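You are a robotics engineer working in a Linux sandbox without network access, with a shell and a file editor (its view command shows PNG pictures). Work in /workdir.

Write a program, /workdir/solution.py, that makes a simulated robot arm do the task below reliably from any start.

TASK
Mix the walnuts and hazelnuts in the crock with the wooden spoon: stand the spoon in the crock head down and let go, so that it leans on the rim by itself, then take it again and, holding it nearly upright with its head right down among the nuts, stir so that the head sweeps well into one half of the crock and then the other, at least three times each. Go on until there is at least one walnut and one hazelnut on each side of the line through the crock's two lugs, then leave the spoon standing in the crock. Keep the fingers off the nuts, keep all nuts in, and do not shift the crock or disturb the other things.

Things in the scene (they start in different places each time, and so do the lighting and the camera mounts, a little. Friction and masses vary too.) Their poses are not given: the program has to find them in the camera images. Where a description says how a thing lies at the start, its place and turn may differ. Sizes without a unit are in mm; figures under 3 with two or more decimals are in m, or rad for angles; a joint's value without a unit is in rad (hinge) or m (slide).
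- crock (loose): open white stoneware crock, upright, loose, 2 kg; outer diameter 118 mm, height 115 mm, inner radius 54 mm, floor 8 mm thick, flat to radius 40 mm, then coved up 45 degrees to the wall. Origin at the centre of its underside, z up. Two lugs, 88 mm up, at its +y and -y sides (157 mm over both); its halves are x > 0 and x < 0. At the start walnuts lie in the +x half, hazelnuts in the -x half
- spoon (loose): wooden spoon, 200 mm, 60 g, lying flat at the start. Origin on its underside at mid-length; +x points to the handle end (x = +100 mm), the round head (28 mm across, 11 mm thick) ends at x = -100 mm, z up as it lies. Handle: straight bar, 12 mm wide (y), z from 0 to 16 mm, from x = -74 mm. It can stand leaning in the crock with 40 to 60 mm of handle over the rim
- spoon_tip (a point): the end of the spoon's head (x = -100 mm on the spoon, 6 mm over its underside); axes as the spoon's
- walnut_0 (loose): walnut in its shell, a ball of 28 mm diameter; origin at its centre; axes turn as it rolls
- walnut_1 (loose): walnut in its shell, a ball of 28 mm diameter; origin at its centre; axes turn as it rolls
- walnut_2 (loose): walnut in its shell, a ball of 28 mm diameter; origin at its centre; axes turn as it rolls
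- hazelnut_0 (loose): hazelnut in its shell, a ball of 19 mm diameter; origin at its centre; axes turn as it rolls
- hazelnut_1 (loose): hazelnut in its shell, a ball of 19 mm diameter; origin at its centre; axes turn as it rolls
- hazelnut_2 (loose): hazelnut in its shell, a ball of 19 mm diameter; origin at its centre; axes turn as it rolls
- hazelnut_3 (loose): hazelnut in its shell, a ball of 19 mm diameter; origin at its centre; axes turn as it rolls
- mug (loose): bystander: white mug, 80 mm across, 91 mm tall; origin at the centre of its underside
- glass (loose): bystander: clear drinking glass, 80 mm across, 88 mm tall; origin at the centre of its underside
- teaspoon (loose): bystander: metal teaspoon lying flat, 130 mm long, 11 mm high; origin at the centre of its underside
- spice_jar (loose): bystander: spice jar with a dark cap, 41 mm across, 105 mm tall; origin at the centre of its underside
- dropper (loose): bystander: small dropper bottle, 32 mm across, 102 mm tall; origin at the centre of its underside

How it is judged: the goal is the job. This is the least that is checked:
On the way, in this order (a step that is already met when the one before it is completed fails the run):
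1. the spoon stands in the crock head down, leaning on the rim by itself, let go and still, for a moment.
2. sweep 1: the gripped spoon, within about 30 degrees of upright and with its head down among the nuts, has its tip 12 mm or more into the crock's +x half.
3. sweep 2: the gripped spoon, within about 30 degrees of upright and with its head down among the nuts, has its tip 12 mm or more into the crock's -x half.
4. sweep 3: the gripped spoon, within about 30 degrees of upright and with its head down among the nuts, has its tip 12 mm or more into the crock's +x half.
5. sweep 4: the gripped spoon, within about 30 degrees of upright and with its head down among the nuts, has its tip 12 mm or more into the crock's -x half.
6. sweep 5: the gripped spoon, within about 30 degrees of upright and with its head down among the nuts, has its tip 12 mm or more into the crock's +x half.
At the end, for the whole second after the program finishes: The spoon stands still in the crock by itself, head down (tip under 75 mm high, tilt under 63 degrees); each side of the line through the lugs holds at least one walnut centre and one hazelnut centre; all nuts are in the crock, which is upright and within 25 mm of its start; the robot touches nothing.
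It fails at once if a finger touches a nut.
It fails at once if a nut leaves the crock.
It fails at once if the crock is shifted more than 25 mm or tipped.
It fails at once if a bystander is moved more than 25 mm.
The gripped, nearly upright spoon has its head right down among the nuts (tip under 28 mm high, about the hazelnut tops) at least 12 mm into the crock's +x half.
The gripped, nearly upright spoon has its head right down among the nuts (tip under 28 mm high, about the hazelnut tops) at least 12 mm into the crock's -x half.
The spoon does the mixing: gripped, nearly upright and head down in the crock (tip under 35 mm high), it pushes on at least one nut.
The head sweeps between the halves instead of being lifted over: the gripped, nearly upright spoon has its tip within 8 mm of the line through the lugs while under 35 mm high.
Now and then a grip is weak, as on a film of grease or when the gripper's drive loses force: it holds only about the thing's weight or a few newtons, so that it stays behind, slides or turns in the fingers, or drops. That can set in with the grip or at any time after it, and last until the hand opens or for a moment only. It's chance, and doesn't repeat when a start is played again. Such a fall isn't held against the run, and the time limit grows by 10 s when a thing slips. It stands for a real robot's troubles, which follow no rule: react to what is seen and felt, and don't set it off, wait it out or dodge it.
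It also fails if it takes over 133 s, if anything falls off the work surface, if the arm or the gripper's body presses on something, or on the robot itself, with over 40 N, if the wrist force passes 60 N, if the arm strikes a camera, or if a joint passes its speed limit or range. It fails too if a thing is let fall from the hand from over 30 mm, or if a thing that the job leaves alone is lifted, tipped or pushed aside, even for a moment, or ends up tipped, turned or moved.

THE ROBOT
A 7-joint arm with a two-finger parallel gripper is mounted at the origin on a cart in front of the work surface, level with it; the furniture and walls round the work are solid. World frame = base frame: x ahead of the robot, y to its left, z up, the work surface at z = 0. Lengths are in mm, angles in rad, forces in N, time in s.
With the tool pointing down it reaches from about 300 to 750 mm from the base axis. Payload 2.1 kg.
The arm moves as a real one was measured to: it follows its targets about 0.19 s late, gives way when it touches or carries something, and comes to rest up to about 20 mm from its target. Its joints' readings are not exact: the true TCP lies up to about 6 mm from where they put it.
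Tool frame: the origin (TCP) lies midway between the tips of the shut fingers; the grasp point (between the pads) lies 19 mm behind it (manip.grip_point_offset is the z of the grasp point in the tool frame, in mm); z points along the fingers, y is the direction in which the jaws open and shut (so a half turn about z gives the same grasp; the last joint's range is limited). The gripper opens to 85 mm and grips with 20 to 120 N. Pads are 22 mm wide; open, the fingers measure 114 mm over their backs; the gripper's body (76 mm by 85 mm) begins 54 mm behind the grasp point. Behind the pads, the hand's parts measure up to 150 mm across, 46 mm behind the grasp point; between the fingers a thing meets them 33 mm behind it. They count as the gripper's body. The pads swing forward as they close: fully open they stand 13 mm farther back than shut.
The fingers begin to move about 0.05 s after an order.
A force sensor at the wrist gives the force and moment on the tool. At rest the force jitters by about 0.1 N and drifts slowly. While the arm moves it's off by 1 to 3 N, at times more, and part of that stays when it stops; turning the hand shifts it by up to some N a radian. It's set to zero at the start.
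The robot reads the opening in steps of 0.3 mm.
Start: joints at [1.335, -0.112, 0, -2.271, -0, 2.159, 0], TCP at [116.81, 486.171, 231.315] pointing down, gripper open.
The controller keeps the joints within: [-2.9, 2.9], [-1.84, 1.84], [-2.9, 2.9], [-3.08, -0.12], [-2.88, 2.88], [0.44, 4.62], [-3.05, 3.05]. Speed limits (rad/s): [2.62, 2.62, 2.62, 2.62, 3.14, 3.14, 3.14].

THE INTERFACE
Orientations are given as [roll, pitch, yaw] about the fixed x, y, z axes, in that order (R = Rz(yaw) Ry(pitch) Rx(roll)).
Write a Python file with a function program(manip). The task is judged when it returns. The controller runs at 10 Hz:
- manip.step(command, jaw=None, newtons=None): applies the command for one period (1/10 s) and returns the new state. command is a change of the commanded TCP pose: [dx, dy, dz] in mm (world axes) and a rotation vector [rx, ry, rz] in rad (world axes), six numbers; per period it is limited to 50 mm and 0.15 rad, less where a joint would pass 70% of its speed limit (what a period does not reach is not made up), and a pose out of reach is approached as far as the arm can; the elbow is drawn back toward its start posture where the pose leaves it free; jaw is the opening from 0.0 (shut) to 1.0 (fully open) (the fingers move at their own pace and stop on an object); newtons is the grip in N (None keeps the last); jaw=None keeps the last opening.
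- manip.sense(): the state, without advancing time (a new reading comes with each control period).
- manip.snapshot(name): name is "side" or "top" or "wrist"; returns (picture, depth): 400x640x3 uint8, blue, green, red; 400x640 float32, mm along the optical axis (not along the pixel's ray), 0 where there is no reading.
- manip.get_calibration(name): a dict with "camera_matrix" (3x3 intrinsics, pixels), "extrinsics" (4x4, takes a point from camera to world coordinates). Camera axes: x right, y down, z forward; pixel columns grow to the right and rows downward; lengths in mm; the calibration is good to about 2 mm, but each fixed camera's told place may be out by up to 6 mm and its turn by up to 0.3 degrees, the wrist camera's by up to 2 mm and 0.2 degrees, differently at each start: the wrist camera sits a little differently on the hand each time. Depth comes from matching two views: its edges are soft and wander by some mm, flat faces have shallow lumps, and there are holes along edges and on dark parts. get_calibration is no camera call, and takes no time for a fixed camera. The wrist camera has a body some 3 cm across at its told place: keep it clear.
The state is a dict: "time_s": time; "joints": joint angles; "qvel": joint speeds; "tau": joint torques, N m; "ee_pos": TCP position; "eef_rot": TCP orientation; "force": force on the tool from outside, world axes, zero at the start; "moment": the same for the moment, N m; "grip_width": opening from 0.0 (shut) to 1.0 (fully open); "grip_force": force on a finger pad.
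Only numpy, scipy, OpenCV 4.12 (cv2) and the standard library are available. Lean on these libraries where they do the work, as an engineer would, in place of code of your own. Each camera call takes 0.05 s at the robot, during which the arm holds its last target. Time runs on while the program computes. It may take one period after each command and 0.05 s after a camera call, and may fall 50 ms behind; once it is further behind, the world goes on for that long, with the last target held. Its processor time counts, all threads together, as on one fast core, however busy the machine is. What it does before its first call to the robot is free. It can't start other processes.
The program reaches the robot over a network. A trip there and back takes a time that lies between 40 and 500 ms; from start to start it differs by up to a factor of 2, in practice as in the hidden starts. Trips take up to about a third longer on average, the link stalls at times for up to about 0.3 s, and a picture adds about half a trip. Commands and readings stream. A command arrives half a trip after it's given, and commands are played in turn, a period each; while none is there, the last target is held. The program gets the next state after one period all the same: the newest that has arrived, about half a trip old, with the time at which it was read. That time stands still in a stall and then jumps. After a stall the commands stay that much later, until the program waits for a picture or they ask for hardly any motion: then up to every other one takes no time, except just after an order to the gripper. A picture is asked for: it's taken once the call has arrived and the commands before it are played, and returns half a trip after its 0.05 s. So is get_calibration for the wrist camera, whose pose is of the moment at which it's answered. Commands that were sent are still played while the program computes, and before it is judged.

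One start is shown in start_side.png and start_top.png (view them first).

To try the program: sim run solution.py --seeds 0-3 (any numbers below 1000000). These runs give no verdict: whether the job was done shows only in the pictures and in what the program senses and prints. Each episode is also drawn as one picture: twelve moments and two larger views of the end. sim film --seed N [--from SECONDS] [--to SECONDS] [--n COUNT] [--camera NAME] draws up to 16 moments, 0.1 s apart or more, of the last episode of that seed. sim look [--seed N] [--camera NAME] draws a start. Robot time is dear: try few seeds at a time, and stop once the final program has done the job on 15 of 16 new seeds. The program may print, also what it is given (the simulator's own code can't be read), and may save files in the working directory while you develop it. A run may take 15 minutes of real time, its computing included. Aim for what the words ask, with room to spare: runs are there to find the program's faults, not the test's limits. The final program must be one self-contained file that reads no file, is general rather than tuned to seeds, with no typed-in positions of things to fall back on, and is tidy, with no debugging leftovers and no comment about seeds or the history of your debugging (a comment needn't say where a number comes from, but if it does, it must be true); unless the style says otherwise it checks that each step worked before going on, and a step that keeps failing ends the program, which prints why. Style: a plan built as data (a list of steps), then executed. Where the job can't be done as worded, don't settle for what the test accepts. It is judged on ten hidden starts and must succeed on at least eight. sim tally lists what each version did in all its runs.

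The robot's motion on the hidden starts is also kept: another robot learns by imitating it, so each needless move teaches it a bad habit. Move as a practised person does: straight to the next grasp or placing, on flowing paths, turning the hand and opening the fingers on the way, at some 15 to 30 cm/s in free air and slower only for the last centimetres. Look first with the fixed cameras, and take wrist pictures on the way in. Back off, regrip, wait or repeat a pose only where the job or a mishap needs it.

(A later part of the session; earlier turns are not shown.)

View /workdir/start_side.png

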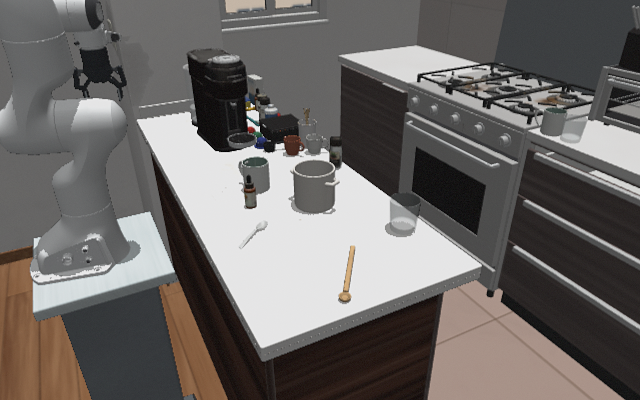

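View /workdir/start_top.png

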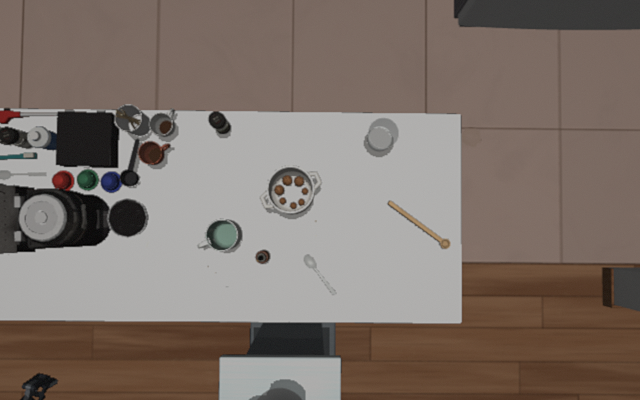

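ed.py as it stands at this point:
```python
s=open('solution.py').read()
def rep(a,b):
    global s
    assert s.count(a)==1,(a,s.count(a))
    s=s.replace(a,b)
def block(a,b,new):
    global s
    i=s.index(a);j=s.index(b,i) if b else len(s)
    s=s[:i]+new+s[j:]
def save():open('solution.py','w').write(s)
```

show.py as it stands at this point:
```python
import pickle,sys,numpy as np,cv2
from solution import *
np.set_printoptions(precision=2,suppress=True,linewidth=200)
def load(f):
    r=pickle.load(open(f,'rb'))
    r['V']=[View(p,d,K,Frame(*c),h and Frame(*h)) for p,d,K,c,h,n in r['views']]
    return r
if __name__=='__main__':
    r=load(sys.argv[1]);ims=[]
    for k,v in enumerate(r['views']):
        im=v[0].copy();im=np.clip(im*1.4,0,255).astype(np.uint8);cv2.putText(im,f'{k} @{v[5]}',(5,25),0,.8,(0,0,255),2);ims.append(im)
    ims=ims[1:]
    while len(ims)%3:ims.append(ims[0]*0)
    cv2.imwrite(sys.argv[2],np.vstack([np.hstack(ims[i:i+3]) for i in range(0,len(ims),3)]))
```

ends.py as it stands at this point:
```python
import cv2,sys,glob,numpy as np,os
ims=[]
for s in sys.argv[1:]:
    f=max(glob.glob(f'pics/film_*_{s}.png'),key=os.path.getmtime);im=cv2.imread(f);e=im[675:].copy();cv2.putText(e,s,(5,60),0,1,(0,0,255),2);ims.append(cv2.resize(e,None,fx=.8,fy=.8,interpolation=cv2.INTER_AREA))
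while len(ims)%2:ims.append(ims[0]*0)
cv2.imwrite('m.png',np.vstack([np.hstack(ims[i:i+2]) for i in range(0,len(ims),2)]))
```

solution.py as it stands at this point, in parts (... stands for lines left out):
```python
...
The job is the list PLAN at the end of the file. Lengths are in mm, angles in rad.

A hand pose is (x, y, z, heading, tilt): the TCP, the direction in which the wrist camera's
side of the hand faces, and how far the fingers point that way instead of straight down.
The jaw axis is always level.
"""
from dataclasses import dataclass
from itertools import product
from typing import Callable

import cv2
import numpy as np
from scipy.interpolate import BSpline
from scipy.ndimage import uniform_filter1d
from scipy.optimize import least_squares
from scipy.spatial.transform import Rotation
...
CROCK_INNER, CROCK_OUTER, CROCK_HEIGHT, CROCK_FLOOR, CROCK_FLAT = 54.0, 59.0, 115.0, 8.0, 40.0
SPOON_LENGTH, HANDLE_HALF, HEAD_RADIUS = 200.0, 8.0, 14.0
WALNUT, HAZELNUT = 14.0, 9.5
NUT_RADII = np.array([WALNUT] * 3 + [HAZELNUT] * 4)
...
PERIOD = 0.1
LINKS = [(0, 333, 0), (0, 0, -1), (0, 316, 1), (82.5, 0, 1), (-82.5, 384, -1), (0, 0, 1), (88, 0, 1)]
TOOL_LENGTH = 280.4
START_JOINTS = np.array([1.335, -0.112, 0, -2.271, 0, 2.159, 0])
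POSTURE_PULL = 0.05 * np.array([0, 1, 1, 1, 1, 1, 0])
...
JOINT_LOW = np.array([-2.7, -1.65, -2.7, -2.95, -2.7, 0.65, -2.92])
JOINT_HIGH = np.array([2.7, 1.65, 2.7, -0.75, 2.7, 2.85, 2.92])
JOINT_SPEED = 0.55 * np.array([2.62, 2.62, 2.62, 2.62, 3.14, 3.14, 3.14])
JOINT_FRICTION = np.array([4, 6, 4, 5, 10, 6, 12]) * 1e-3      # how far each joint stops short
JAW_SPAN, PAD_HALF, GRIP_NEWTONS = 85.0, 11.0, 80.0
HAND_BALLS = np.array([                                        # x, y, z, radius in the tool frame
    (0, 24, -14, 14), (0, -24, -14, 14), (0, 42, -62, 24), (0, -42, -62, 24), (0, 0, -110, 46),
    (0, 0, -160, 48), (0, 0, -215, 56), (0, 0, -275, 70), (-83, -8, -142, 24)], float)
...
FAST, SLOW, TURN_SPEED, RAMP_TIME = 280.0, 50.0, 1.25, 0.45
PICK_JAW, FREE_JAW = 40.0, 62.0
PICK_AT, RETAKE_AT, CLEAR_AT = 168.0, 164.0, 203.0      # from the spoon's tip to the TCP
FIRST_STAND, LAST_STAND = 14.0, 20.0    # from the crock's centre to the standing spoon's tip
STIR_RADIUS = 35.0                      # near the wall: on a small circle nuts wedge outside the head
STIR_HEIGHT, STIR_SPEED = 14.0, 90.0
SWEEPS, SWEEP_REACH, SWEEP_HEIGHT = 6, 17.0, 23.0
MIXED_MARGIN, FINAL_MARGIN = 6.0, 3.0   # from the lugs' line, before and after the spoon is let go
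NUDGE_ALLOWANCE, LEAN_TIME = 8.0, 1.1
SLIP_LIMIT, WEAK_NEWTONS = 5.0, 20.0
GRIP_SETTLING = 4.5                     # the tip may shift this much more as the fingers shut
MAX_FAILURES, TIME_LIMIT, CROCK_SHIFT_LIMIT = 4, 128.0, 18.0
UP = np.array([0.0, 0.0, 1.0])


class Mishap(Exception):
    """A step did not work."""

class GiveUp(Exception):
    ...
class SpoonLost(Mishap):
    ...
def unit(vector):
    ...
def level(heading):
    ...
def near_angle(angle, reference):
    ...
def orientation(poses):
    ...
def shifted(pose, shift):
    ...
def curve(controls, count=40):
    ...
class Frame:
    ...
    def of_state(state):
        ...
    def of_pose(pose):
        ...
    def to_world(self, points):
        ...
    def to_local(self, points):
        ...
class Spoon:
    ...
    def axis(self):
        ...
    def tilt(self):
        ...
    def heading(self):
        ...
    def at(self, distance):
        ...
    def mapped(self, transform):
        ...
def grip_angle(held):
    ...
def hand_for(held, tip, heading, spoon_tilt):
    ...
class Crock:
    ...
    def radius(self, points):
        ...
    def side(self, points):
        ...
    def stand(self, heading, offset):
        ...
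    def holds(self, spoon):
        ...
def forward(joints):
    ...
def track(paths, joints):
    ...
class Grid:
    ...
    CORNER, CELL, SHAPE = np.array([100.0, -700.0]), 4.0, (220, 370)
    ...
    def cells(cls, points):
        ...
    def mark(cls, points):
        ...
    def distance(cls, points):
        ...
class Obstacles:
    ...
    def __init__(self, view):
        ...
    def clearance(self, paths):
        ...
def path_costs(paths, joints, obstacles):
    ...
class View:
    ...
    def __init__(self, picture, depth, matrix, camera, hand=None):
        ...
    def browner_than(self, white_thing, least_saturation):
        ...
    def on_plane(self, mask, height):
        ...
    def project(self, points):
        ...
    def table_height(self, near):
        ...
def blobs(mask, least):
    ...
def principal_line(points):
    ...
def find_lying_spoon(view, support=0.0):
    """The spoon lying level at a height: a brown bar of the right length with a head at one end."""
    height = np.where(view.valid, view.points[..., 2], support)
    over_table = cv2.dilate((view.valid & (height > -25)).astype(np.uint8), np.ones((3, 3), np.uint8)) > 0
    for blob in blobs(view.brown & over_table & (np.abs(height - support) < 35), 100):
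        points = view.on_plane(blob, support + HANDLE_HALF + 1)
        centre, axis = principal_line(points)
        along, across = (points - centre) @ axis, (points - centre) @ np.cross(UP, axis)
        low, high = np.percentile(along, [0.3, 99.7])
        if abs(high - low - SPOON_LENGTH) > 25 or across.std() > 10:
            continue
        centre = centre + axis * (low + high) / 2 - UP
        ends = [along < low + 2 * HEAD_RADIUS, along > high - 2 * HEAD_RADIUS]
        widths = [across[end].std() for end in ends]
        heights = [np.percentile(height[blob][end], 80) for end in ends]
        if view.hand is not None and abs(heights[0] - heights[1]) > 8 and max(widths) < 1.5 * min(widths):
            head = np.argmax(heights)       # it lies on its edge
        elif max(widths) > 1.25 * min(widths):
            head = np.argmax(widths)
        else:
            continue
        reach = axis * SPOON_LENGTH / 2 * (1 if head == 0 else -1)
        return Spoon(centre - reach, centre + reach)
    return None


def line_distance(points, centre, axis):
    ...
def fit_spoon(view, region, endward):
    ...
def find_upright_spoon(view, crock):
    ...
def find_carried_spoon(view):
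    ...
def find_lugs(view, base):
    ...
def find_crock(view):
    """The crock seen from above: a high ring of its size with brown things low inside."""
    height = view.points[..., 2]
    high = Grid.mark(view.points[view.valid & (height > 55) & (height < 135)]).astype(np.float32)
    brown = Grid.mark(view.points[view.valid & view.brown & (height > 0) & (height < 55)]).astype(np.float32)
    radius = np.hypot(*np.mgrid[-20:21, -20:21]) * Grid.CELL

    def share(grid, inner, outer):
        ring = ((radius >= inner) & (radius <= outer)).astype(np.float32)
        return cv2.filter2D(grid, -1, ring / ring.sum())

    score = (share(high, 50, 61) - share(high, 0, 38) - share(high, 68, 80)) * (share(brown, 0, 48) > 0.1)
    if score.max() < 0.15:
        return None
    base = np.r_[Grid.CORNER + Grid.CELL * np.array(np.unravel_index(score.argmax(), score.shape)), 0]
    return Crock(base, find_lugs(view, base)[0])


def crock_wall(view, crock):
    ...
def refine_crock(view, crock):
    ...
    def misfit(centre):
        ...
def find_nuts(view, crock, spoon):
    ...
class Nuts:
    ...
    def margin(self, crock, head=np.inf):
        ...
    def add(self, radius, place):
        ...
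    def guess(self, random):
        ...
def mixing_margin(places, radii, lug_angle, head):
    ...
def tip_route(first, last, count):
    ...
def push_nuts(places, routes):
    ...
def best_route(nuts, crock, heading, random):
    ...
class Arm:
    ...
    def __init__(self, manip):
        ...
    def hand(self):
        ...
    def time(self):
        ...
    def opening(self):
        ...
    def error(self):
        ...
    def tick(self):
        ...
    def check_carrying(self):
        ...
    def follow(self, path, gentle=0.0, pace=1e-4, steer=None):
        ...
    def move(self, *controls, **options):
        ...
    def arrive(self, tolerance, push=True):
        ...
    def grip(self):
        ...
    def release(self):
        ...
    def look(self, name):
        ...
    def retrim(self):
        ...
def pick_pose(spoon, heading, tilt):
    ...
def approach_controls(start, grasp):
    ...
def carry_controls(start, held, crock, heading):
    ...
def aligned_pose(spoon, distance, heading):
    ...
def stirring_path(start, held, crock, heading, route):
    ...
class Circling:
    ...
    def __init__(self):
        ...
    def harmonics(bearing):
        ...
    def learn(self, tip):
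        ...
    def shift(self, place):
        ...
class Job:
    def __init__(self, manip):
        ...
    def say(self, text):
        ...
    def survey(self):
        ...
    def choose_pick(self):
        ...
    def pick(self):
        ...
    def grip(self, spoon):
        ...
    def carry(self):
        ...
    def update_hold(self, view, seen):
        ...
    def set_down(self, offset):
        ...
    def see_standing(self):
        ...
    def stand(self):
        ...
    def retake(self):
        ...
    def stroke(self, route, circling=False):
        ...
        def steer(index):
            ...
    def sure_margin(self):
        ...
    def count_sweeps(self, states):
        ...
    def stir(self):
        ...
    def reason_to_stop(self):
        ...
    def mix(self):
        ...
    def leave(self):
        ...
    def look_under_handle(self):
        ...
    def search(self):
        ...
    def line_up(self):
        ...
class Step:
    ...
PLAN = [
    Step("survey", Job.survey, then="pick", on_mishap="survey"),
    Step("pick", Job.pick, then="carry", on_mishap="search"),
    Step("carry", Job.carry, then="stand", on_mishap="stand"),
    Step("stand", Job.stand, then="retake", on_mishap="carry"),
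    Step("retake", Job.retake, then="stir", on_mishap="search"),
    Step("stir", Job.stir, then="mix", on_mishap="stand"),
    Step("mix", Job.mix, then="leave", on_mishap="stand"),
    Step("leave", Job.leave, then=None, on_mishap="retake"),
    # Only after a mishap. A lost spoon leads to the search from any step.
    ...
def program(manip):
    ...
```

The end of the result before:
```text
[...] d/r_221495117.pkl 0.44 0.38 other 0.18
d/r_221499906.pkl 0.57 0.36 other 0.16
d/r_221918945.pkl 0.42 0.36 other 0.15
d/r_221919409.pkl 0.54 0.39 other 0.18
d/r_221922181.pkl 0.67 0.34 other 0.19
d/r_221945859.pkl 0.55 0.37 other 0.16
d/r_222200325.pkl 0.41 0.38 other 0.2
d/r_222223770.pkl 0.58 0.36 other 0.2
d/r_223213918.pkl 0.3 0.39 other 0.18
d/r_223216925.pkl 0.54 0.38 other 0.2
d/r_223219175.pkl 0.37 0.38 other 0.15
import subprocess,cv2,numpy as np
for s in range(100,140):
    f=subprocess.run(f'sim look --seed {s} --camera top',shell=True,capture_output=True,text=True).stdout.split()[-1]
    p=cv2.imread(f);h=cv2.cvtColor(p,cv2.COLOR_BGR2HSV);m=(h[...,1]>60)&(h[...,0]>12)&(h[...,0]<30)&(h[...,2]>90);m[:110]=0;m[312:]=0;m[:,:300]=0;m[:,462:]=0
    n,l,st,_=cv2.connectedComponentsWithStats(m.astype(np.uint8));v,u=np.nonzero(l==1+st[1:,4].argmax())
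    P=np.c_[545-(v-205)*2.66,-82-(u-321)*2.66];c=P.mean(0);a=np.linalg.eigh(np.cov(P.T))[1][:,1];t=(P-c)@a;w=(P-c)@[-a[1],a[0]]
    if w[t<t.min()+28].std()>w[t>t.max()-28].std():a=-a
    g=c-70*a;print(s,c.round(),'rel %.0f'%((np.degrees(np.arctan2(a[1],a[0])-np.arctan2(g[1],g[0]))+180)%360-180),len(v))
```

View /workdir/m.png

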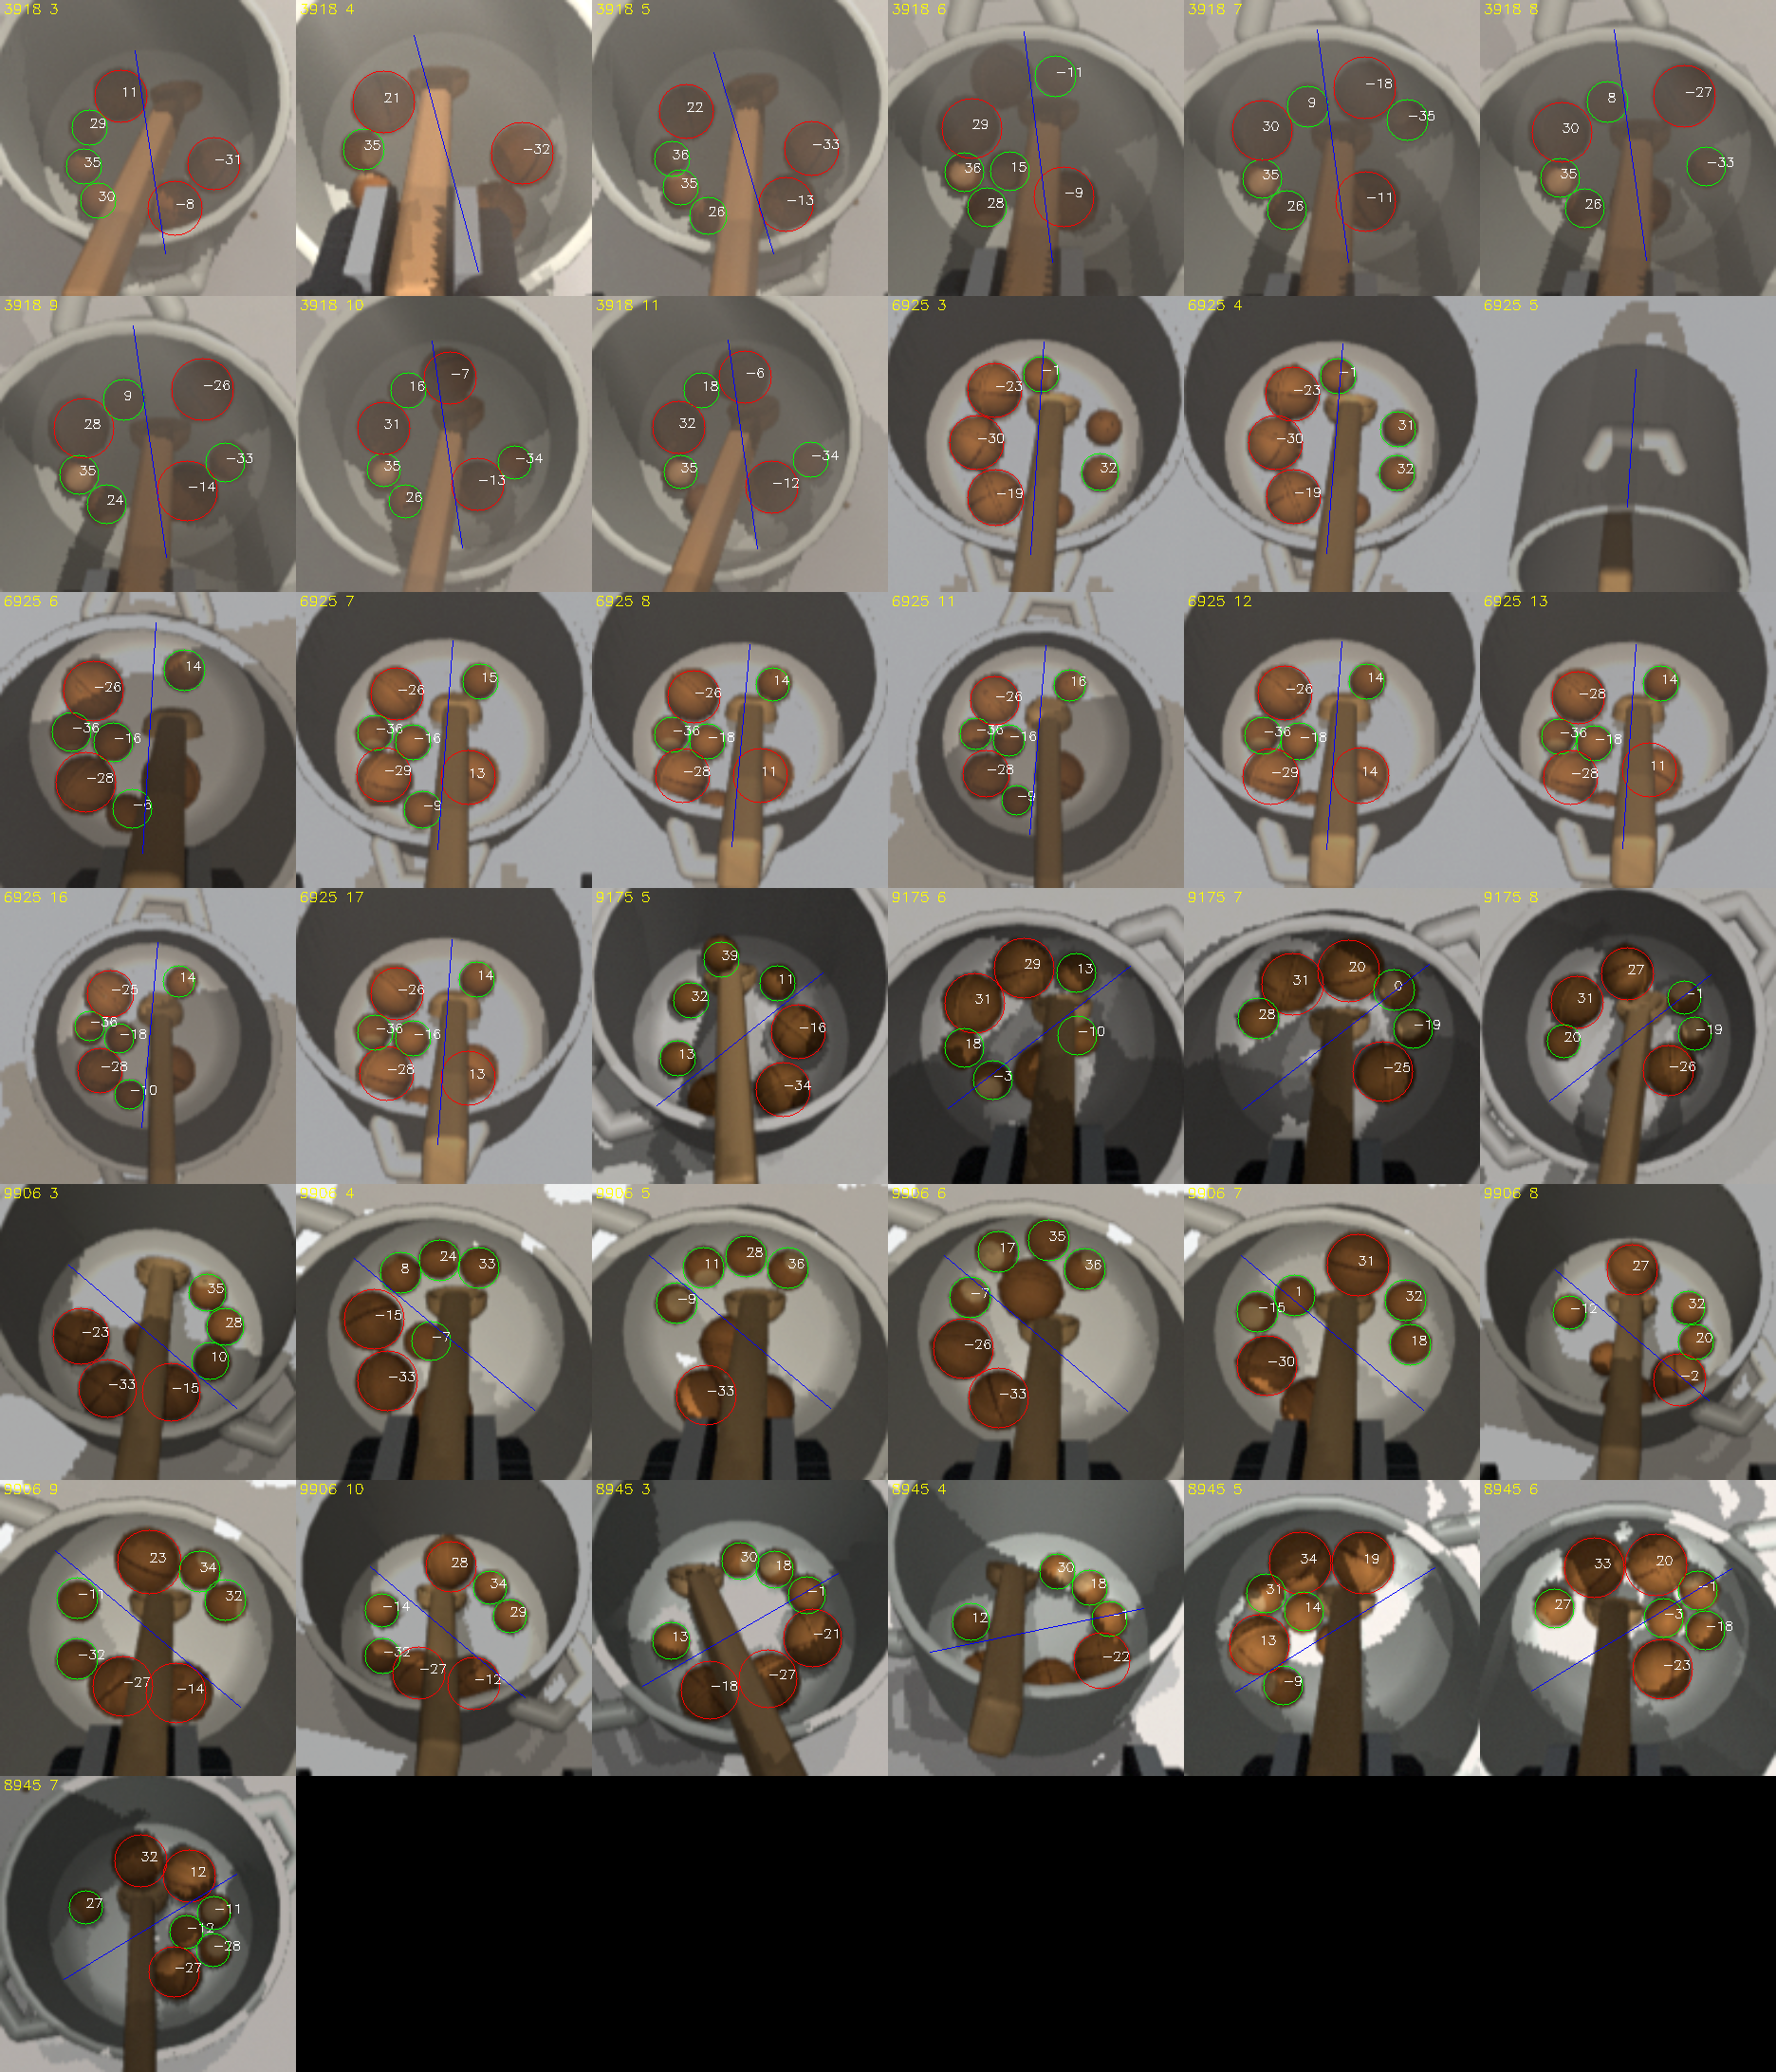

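```bash
cd /workdir && cat > edit13.py <<'E'
from ed import *
rep('''share(high, 68, 80)) * (share(brown, 0, 48) > 0.1)
    if score.max() < 0.15:''','''share(high, 68, 80) + 0.15 * (share(brown, 0, 48) > 0.1)
    if score.max() < 0.25:''')
rep("score = (share(high, 50, 61)","score = share(high, 50, 61)")
rep("a high ring of its size with brown things low inside.","a high ring of its size, best with brown things low inside.")
rep('''    for blob in blobs(view.brown & over_table & (np.abs(height - support) < 35), 100):
''','''    region = over_table & (np.abs(height - support) < 35)
    for blob in chain(blobs(view.brown & region, 100), blobs(view.browner_than(view.table, 32) & region, 100)):
''')
rep("from itertools import product","from itertools import chain, product")
save()
E
python edit13.py && awk 'length>120' solution.py; cat > t20.py <<'E'
from show import *
import glob,v2
for f in sorted(glob.glob('d/r_*.pkl')):
    r=load(f);V=r['V'];p,d,K,c,h,n=r['views'][0];o=v2.View(p,d,K,v2.Frame(*c))
    print(f,find_crock(V[0]).base-v2.find_crock(o).base,find_lying_spoon(V[0]).tip-v2.find_lying_spoon(o).tip,find_lying_spoon(V[1],V[1].table_height(V[1].hand.origin)) is not None)
E
python t20.py && sim run solution.py --seeds 400-404 | tee final3.log; python ends.py 400 401 402 403 404
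```

View /workdir/m.png

```text
d/r_220597286.pkl [0. 0. 0.] [0. 0. 0.] True
d/r_220602379.pkl [0. 0. 0.] [0. 0. 0.] True
d/r_220925879.pkl [0. 0. 0.] [0. 0. 0.] True
d/r_221075989.pkl [0. 0. 0.] [0. 0. 0.] True
d/r_221109835.pkl [0. 0. 0.] [0. 0. 0.] True
d/r_221111033.pkl [0. 0. 0.] [0. 0. 0.] True
d/r_221479966.pkl [0. 0. 0.] [0. 0. 0.] True
d/r_221495117.pkl [0. 0. 0.] [0. 0. 0.] True
d/r_221499906.pkl [0. 0. 0.] [0. 0. 0.] True
d/r_221918945.pkl [0. 0. 0.] [0. 0. 0.] True
d/r_221919409.pkl [0. 0. 0.] [-0. -0.  0.] True
d/r_221922181.pkl [0. 0. 0.] [0. 0. 0.] True
d/r_221945859.pkl [0. 0. 0.] [0. 0. 0.] True
d/r_222200325.pkl [0. 0. 0.] [0. 0. 0.] True
d/r_222223770.pkl [0. 0. 0.] [0. 0. 0.] True
d/r_223213918.pkl [0. 0. 0.] [0. 0. 0.] True
d/r_223216925.pkl [0. 0. 0.] [0. 0. 0.] True
d/r_223219175.pkl [0. 0. 0.] [0. 0. 0.] True
seed 400: ran (36.42 s, 1.27 s of it while the program computed)
  peaks (forces smoothed over 0.04 s; joint_speed as a share of its limit): {'wrist_N': 3.66, 'joint_speed': 0.46}
  printed:
    [  0.0 s] survey
    [  0.0 s] pick
    [  8.5 s] carry
    [ 12.3 s] stand
    [ 16.6 s] retake
    [ 19.0 s] stir
    [ 27.7 s] 6 sweeps so far, nuts mixed by 0 mm
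    [ 27.7 s] mix
    [ 30.5 s] 8 sweeps so far, nuts mixed by 7 mm
    [ 30.5 s] leave
    [ 34.8 s] the spoon stands in the crock; both sides have both kinds of nut 27 mm or more from the line; the crock is within 3 mm of where it was
    [ 34.8 s] done
seed 401: ran (52.93 s, 1.88 s of it while the program computed)
  peaks (forces smoothed over 0.04 s; joint_speed as a share of its limit): {'wrist_N': 6.49, 'joint_speed': 0.43}
  printed:
    [  0.0 s] survey
    [  0.0 s] pick
    [  9.4 s] carry
    [ 12.8 s] stand
    [ 17.5 s] retake
    [ 20.6 s] stir
    [ 29.1 s] 5 sweeps so far, nuts mixed by 0 mm
    [ 32.9 s] 7 sweeps so far, nuts mixed by 0 mm
    [ 32.9 s] mix
    [ 36.0 s] 7 sweeps so far, nuts mixed by 0 mm
    [ 38.8 s] 7 sweeps so far, nuts mixed by 0 mm
    [ 41.6 s] 7 sweeps so far, nuts mixed by 0 mm
    [ 44.7 s] 7 sweeps so far, nuts mixed by 0 mm
    [ 47.6 s] 8 sweeps so far, nuts mixed by 16 mm
    [ 47.6 s] leave
    [ 51.4 s] the spoon stands in the crock; both sides have both kinds of nut 13 mm or more from the line; the crock is within 6 mm of where it was
    [ 51.4 s] done
seed 402: ran (31.3 s, 1.06 s of it while the program computed)
  peaks (forces smoothed over 0.04 s; joint_speed as a share of its limit): {'wrist_N': 5.16, 'joint_speed': 0.54}
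  printed:
    [  0.0 s] survey
    [  0.0 s] pick
    [  7.9 s] carry
    [ 11.3 s] stand
    [ 15.3 s] retake
    [ 17.4 s] stir
    [ 26.0 s] 7 sweeps so far, nuts mixed by 13 mm
    [ 26.0 s] mix
    [ 26.0 s] leave
    [ 29.7 s] the spoon stands in the crock; both sides have both kinds of nut 6 mm or more from the line; the crock is within 2 mm of where it was
    [ 29.7 s] done
seed 403: ran (61.21 s, 2.05 s of it while the program computed)
  peaks (forces smoothed over 0.04 s; joint_speed as a share of its limit): {'wrist_N': 7.96, 'joint_speed': 0.54}
  printed:
    [  0.0 s] survey
    [  0.0 s] pick
    [ 10.1 s] carry
    [ 13.5 s] stand
    [ 18.0 s] retake
    [ 21.7 s] stir
    [ 30.6 s] 6 sweeps so far, nuts mixed by 0 mm
    [ 30.6 s] mix
    [ 34.0 s] 6 sweeps so far, nuts mixed by 0 mm
    [ 36.8 s] 6 sweeps so far, nuts mixed by 0 mm
    [ 39.8 s] 6 sweeps so far, nuts mixed by 0 mm
    [ 42.8 s] 6 sweeps so far, nuts mixed by 0 mm
    [ 45.3 s] 6 sweeps so far, nuts mixed by 0 mm
    [ 48.2 s] 6 sweeps so far, nuts mixed by 0 mm
    [ 51.4 s] 6 sweeps so far, nuts mixed by 2 mm
    [ 53.6 s] 6 sweeps so far, nuts mixed by 5 mm
    [ 55.7 s] 6 sweeps so far, nuts mixed by 12 mm
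    [ 55.7 s] leave
    [ 59.6 s] the spoon stands in the crock; both sides have both kinds of nut 18 mm or more from the line; the crock is within 9 mm of where it was
    [ 59.6 s] done
seed 404: ran (44.15 s, 0.87 s of it while the program computed)
  peaks (forces smoothed over 0.04 s; joint_speed as a share of its limit): {'wrist_N': 4.91, 'joint_speed': 0.56}
  printed:
    [  0.0 s] survey
    [  0.0 s] pick
    [  9.4 s] carry
    [ 12.8 s] stand
    [ 17.9 s] retake
    [ 20.4 s] stir
    [ 29.4 s] 6 sweeps so far, nuts mixed by 0 mm
    [ 29.4 s] mix
    [ 32.6 s] 6 sweeps so far, nuts mixed by 0 mm
    [ 35.6 s] 6 sweeps so far, nuts mixed by 0 mm
    [ 38.6 s] 7 sweeps so far, nuts mixed by 12 mm
    [ 38.6 s] leave
    [ 42.6 s] the spoon stands in the crock; both sides have both kinds of nut 13 mm or more from the line; the crock is within 3 mm of where it was
    [ 42.6 s] done
seed 400 drawn, picture: /workdir/pics/film_49_400.png
seed 401 drawn, picture: /workdir/pics/film_49_401.png
seed 402 drawn, picture: /workdir/pics/film_49_402.png
seed 403 drawn, picture: /workdir/pics/film_49_403.png
seed 404 drawn, picture: /workdir/pics/film_49_404.png
5 run
```

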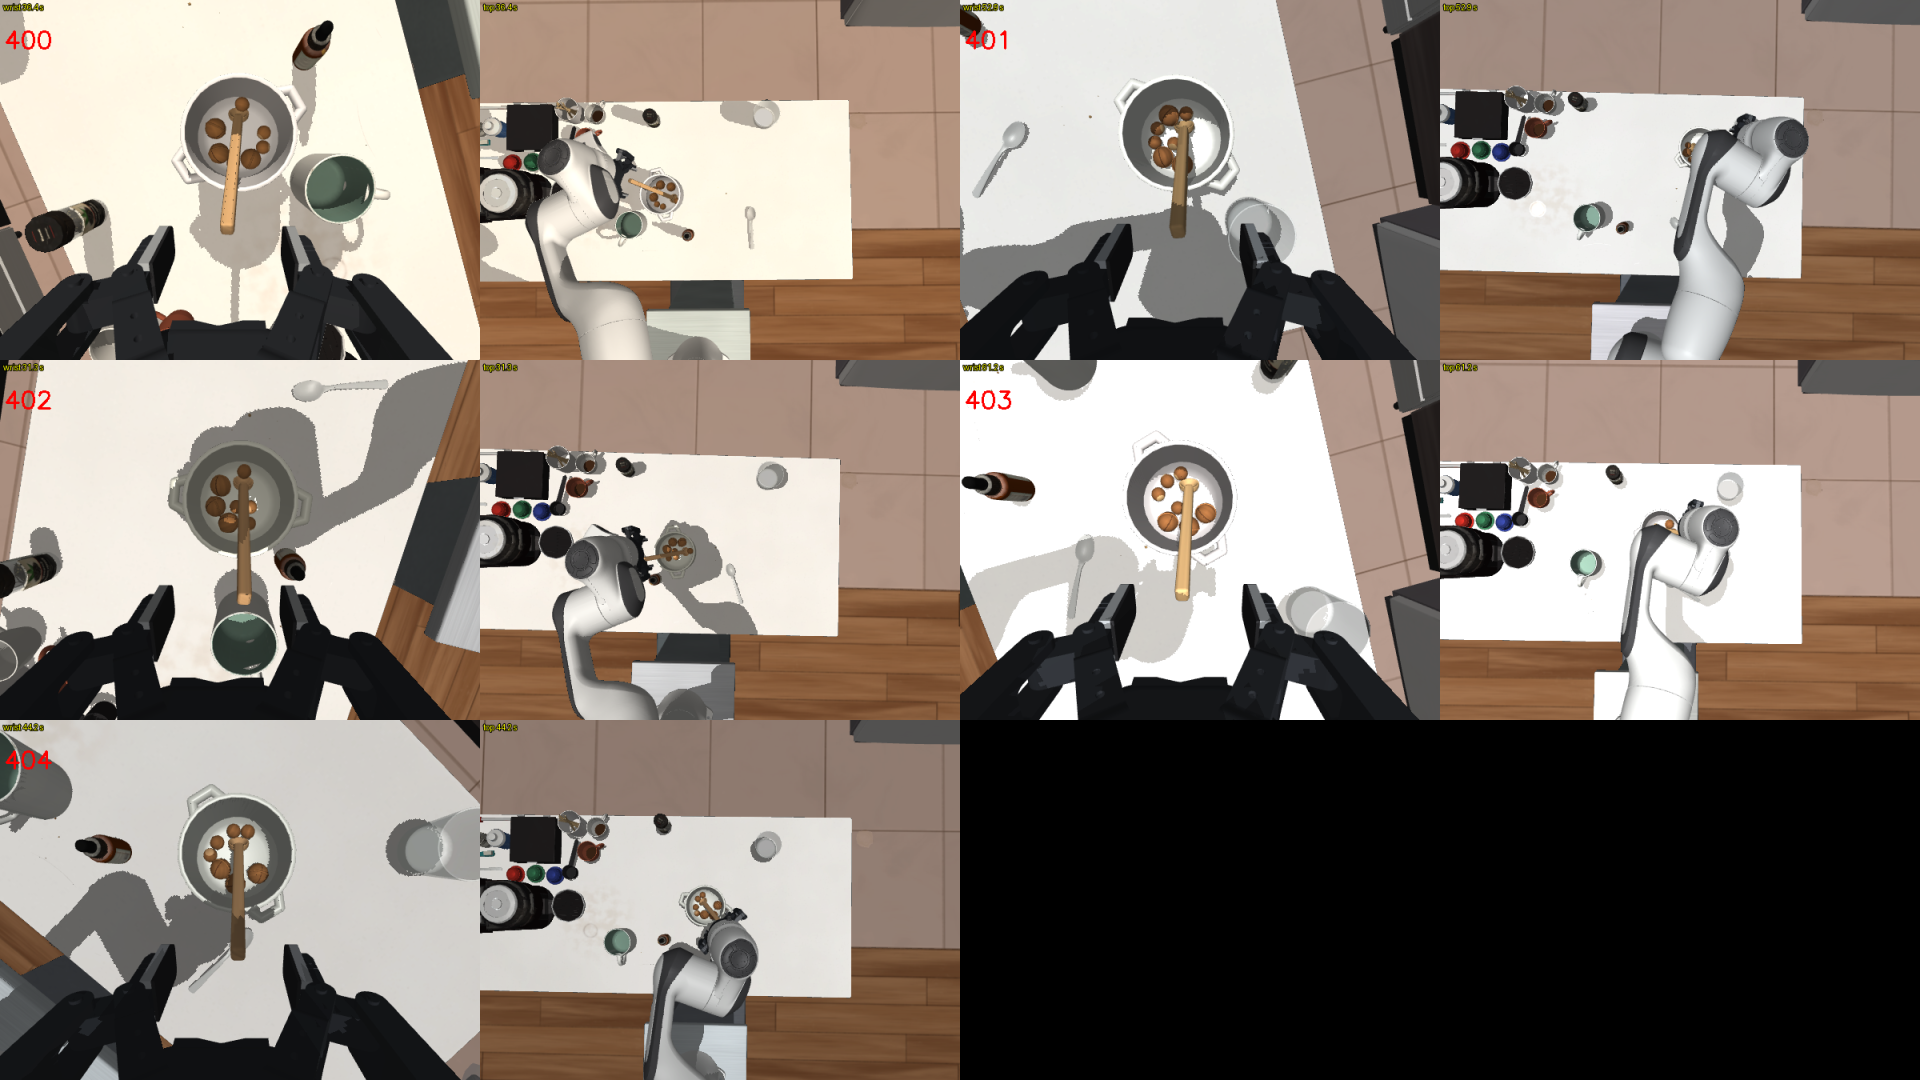

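```bash
cd /workdir && sim run solution.py --seeds 405-410 | tee -a final3.log; python ends.py 405 406 407 408 409 410
```

View /workdir/m.png

```text
seed 405: ran (16.29 s, 0.64 s of it while the program computed)
  peaks (forces smoothed over 0.04 s; joint_speed as a share of its limit): {'wrist_N': 1.2, 'joint_speed': 0.3}
  printed:
    [  0.0 s] survey
    [  0.0 s] pick
    [  5.8 s] 'pick' failed: there is no room for the hand at the spoon's handle
    [  5.8 s] search
    [  7.6 s] pick
    [  9.3 s] 'pick' failed: there is no room for the hand at the spoon's handle
    [  9.3 s] search
    [ 10.9 s] pick
    [ 12.1 s] 'pick' failed: there is no room for the hand at the spoon's handle
    [ 12.1 s] search
    [ 13.6 s] pick
    [ 14.8 s] 'pick' failed: there is no room for the hand at the spoon's handle
    [ 14.8 s] stopped: 'pick' keeps failing
seed 406: ran (34.27 s, 1.34 s of it while the program computed)
  peaks (forces smoothed over 0.04 s; joint_speed as a share of its limit): {'wrist_N': 4.45, 'joint_speed': 0.52}
  printed:
    [  0.0 s] survey
    [  0.0 s] pick
    [  9.7 s] carry
    [ 13.2 s] stand
    [ 17.8 s] retake
    [ 20.2 s] stir
    [ 28.8 s] 7 sweeps so far, nuts mixed by 12 mm
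    [ 28.8 s] mix
    [ 28.8 s] leave
    [ 32.6 s] the spoon stands in the crock; both sides have both kinds of nut 12 mm or more from the line; the crock is within 2 mm of where it was
    [ 32.6 s] done
seed 407: ran (35.98 s, 1.47 s of it while the program computed)
  peaks (forces smoothed over 0.04 s; joint_speed as a share of its limit): {'wrist_N': 6.04, 'joint_speed': 0.55}
  printed:
    [  0.0 s] survey
    [  0.0 s] pick
    [  9.1 s] carry
    [ 12.2 s] stand
    [ 16.5 s] retake
    [ 18.8 s] stir
    [ 27.6 s] 6 sweeps so far, nuts mixed by 0 mm
    [ 27.6 s] mix
    [ 30.6 s] 6 sweeps so far, nuts mixed by 26 mm
    [ 30.6 s] leave
    [ 34.5 s] the spoon stands in the crock; both sides have both kinds of nut 31 mm or more from the line; the crock is within 3 mm of where it was
    [ 34.5 s] done
seed 408: ran (35.37 s, 1.62 s of it while the program computed)
  peaks (forces smoothed over 0.04 s; joint_speed as a share of its limit): {'wrist_N': 2.84, 'joint_speed': 0.4}
  printed:
    [  0.0 s] survey
    [  0.0 s] pick
    [  9.7 s] carry
    [ 12.7 s] stand
    [ 16.7 s] retake
    [ 18.5 s] stir
    [ 27.1 s] 7 sweeps so far, nuts mixed by 0 mm
    [ 27.1 s] mix
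    [ 30.2 s] 8 sweeps so far, nuts mixed by 9 mm
    [ 30.2 s] leave
    [ 33.9 s] the spoon stands in the crock; both sides have both kinds of nut 11 mm or more from the line; the crock is within 6 mm of where it was
    [ 33.9 s] done
seed 409: ran (43.88 s, 1.04 s of it while the program computed)
  peaks (forces smoothed over 0.04 s; joint_speed as a share of its limit): {'wrist_N': 4.98, 'joint_speed': 0.48}
  printed:
    [  0.0 s] survey
    [  0.0 s] pick
    [  7.7 s] carry
    [ 10.5 s] stand
    [ 15.3 s] retake
    [ 17.4 s] stir
    [ 18.5 s] 'stir' failed: the grip did not hold
    [ 18.5 s] stand
    [ 22.1 s] retake
    [ 25.1 s] stir
    [ 33.6 s] 6 sweeps so far, nuts mixed by 0 mm
    [ 33.6 s] mix
    [ 36.4 s] 7 sweeps so far, nuts mixed by 0 mm
    [ 38.7 s] 7 sweeps so far, nuts mixed by 24 mm
    [ 38.7 s] leave
    [ 42.3 s] the spoon stands in the crock; both sides have both kinds of nut 26 mm or more from the line; the crock is within 4 mm of where it was
    [ 42.3 s] done
seed 410: ran (38.03 s, 0.94 s of it while the program computed)
  peaks (forces smoothed over 0.04 s; joint_speed as a share of its limit): {'wrist_N': 6.28, 'joint_speed': 0.46}
  printed:
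    [  0.0 s] survey
    [  0.0 s] pick
    [  8.0 s] carry
    [ 11.0 s] stand
    [ 15.2 s] retake
    [ 17.5 s] stir
    [ 26.0 s] 6 sweeps so far, nuts mixed by 0 mm
    [ 26.0 s] mix
    [ 29.2 s] 7 sweeps so far, nuts mixed by 0 mm
    [ 32.5 s] 9 sweeps so far, nuts mixed by 6 mm
    [ 32.5 s] leave
    [ 36.4 s] the spoon stands in the crock; both sides have both kinds of nut 15 mm or more from the line; the crock is within 1 mm of where it was
    [ 36.4 s] done
seed 405 drawn, picture: /workdir/pics/film_55_405.png
seed 406 drawn, picture: /workdir/pics/film_55_406.png
seed 407 drawn, picture: /workdir/pics/film_55_407.png
seed 408 drawn, picture: /workdir/pics/film_55_408.png
seed 409 drawn, picture: /workdir/pics/film_55_409.png
seed 410 drawn, picture: /workdir/pics/film_55_410.png
6 run
```

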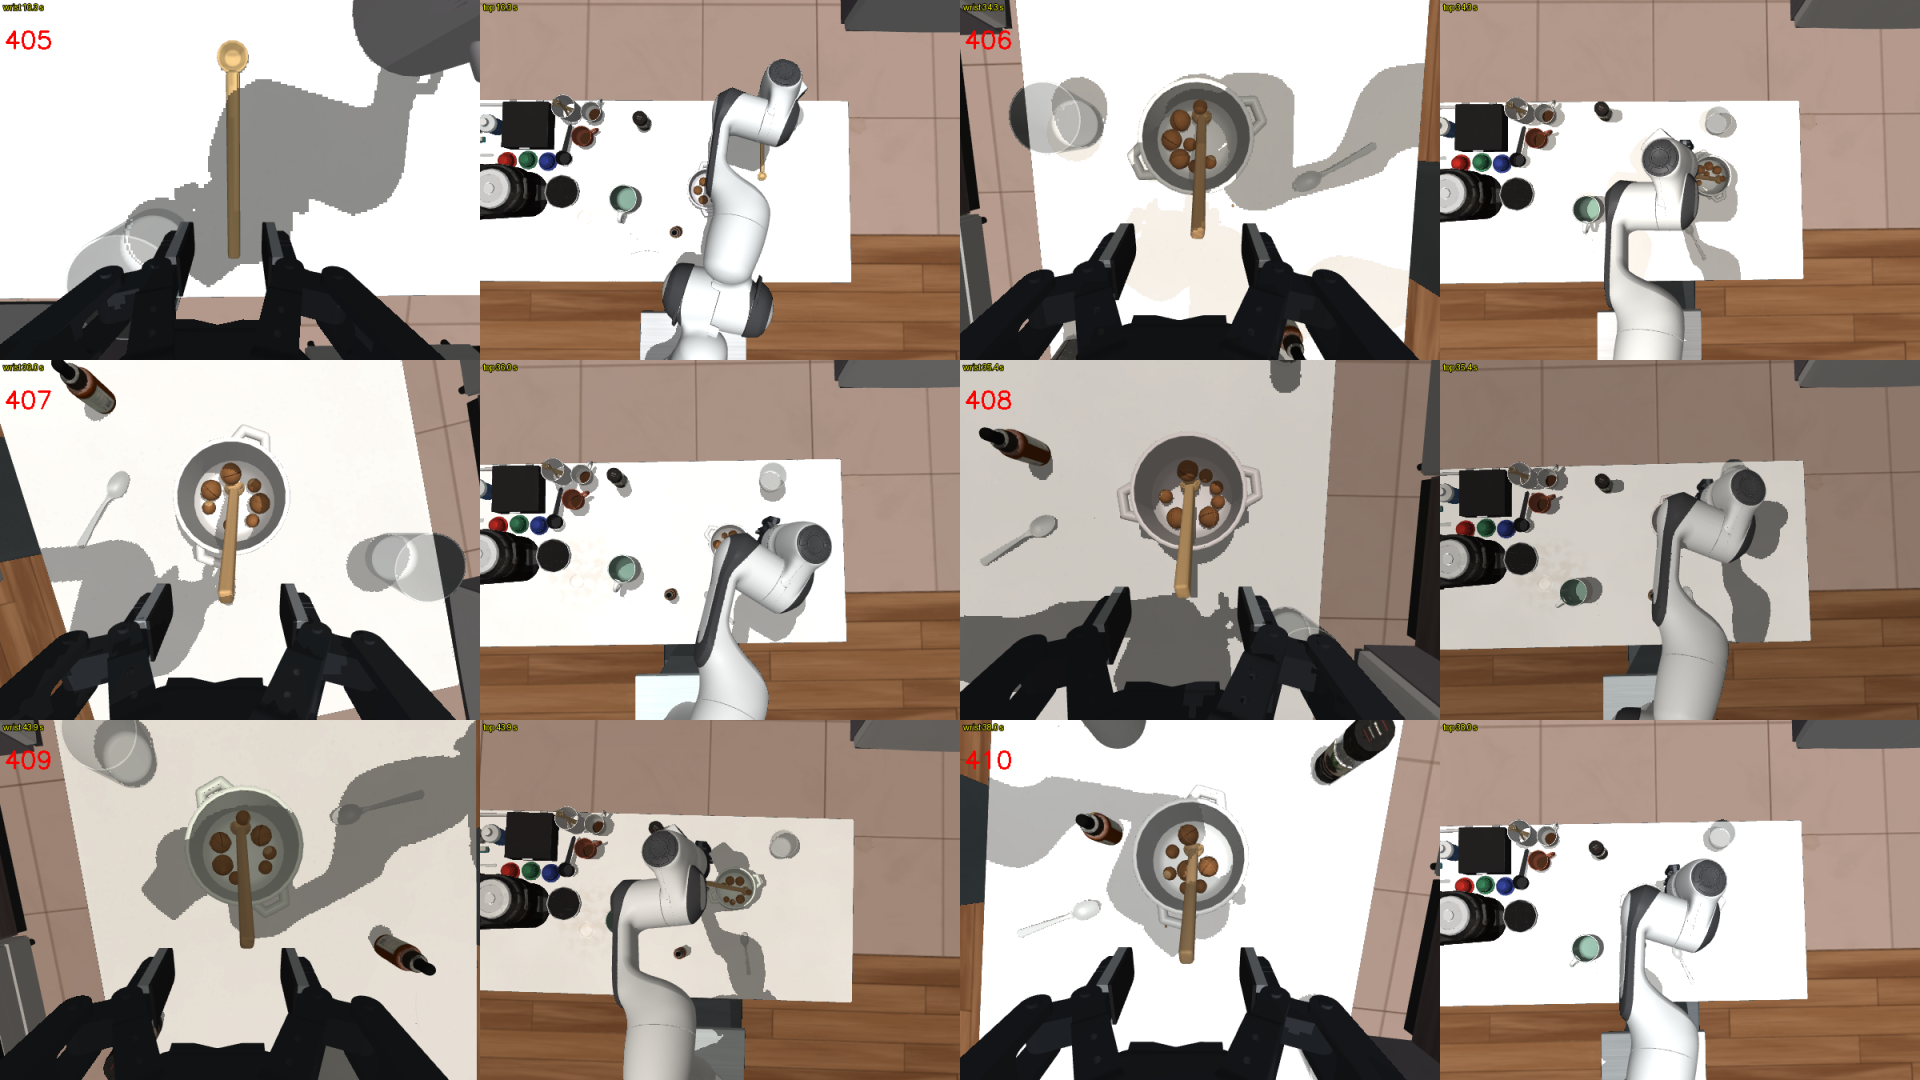

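```bash
cd /workdir && sed 's/MAX_FAILURES, TIME_LIMIT, CROCK_SHIFT_LIMIT = 4,/MAX_FAILURES, TIME_LIMIT, CROCK_SHIFT_LIMIT = 1,/' solution.py | cat - wrap.txt > dev.py; sim run dev.py --seeds 405 | tee -a runs.log; f=$(ls -t d/r_*|head -1); cat > t21.py <<'E'
from show import *
r=load(sys.argv[1]);V=r['V'];s=find_lying_spoon(V[0]);s1=find_lying_spoon(V[1],V[1].table_height(V[1].hand.origin));print(s,s1,r['steps'][-1][3],r['steps'][-1][2]['joints'])
o=Obstacles(V[0]);ims=[]
for v in V[:2]:
    im=np.full((500,500,3),255,np.uint8);P=v.points[v.valid];c=s.at(168)
    for lo,hi,col in((-10,12,(230,230,230)),(12,32,(0,200,0)),(32,70,(255,0,0)),(70,150,(0,0,255))):
        q=P[(P[:,2]>lo)&(P[:,2]<hi)];u=(250-(q[:,:2]-c[:2])*2).astype(int);u=u[(u>=0).all(1)&(u<499).all(1)]
        for a in(0,1):
            for b in(0,1):im[u[:,0]+a,u[:,1]+b]=col
    for sp,col in((s,(0,128,255)),(s1,(0,0,0))):
        a,b=[tuple((250-(p[:2]-c[:2])*2).astype(int)[::-1].tolist()) for p in(sp.tip,sp.end)];cv2.line(im,a,b,col)
    ims.append(im)
ims.append(cv2.resize(V[0].picture[100:225,370:495],(500,500)))
cv2.imwrite('m.png',np.hstack(ims))
for at in (168,158,148):
  for t in np.arange(0,.8,.15):
    import solution;solution.PICK_AT=at
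    print(at,round(t,2),[[o.clearance(pick_pose(sp,sp.heading+k,t)[None,None])[0].round().item() for k in(-.24,0,.24)] for sp in (s,s1)])
E
python t21.py $f
```

View /workdir/m.png

```text
seed 405: ran (8.22 s, 0.12 s of it while the program computed)
  peaks (forces smoothed over 0.04 s; joint_speed as a share of its limit): {'wrist_N': 1.2, 'joint_speed': 0.19}
  printed:
    [  0.4 s] survey
    [  0.4 s] pick
    [  6.2 s] 'pick' failed: there is no room for the hand at the spoon's handle
    [  6.2 s] stopped: 'pick' keeps failing
    REC d/r_223825446.pkl
seed 405 drawn, picture: /workdir/pics/film_56_405.png
1 run
Spoon(tip=array([ 548.49, -217.91,    8.  ]), end=array([ 748.49, -217.94,    8.  ])) Spoon(tip=array([ 558.43, -205.19,   12.11]), end=array([ 758.39, -208.74,   12.11])) [ 671.49 -217.93  106.5     3.14    0.  ] [-0.05  0.62 -0.31 -1.6   0.2   2.17 -0.42]
168 0.0 [[-15.0, -20.0, -24.0], [-11.0, -16.0, -12.0]]
168 0.15 [[-20.0, -24.0, -20.0], [-16.0, -16.0, -10.0]]
168 0.3 [[-24.0, -24.0, -15.0], [-15.0, -13.0, -3.0]]
168 0.45 [[-18.0, -18.0, -11.0], [-18.0, -11.0, -1.0]]
168 0.6 [[-24.0, -18.0, -8.0], [-16.0, -8.0, 5.0]]
168 0.75 [[-20.0, -16.0, -3.0], [-16.0, -7.0, 6.0]]
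158 0.0 [[-7.0, -15.0, -20.0], [-4.0, -11.0, -12.0]]
158 0.15 [[-13.0, -20.0, -20.0], [-15.0, -16.0, -12.0]]
158 0.3 [[-24.0, -24.0, -20.0], [-16.0, -15.0, -6.0]]
158 0.45 [[-24.0, -20.0, -13.0], [-18.0, -13.0, -3.0]]
158 0.6 [[-20.0, -20.0, -11.0], [-18.0, -11.0, 2.0]]
158 0.75 [[-24.0, -20.0, -6.0], [-20.0, -10.0, 5.0]]
148 0.0 [[-2.0, -7.0, -15.0], [2.0, -4.0, -11.0]]
148 0.15 [[-7.0, -13.0, -18.0], [-7.0, -11.0, -12.0]]
148 0.3 [[-15.0, -20.0, -20.0], [-13.0, -16.0, -7.0]]
148 0.45 [[-20.0, -24.0, -15.0], [-20.0, -15.0, -7.0]]
148 0.6 [[-24.0, -20.0, -15.0], [-20.0, -15.0, -1.0]]
148 0.75 [[-24.0, -20.0, -8.0], [-24.0, -12.0, 2.0]]
```

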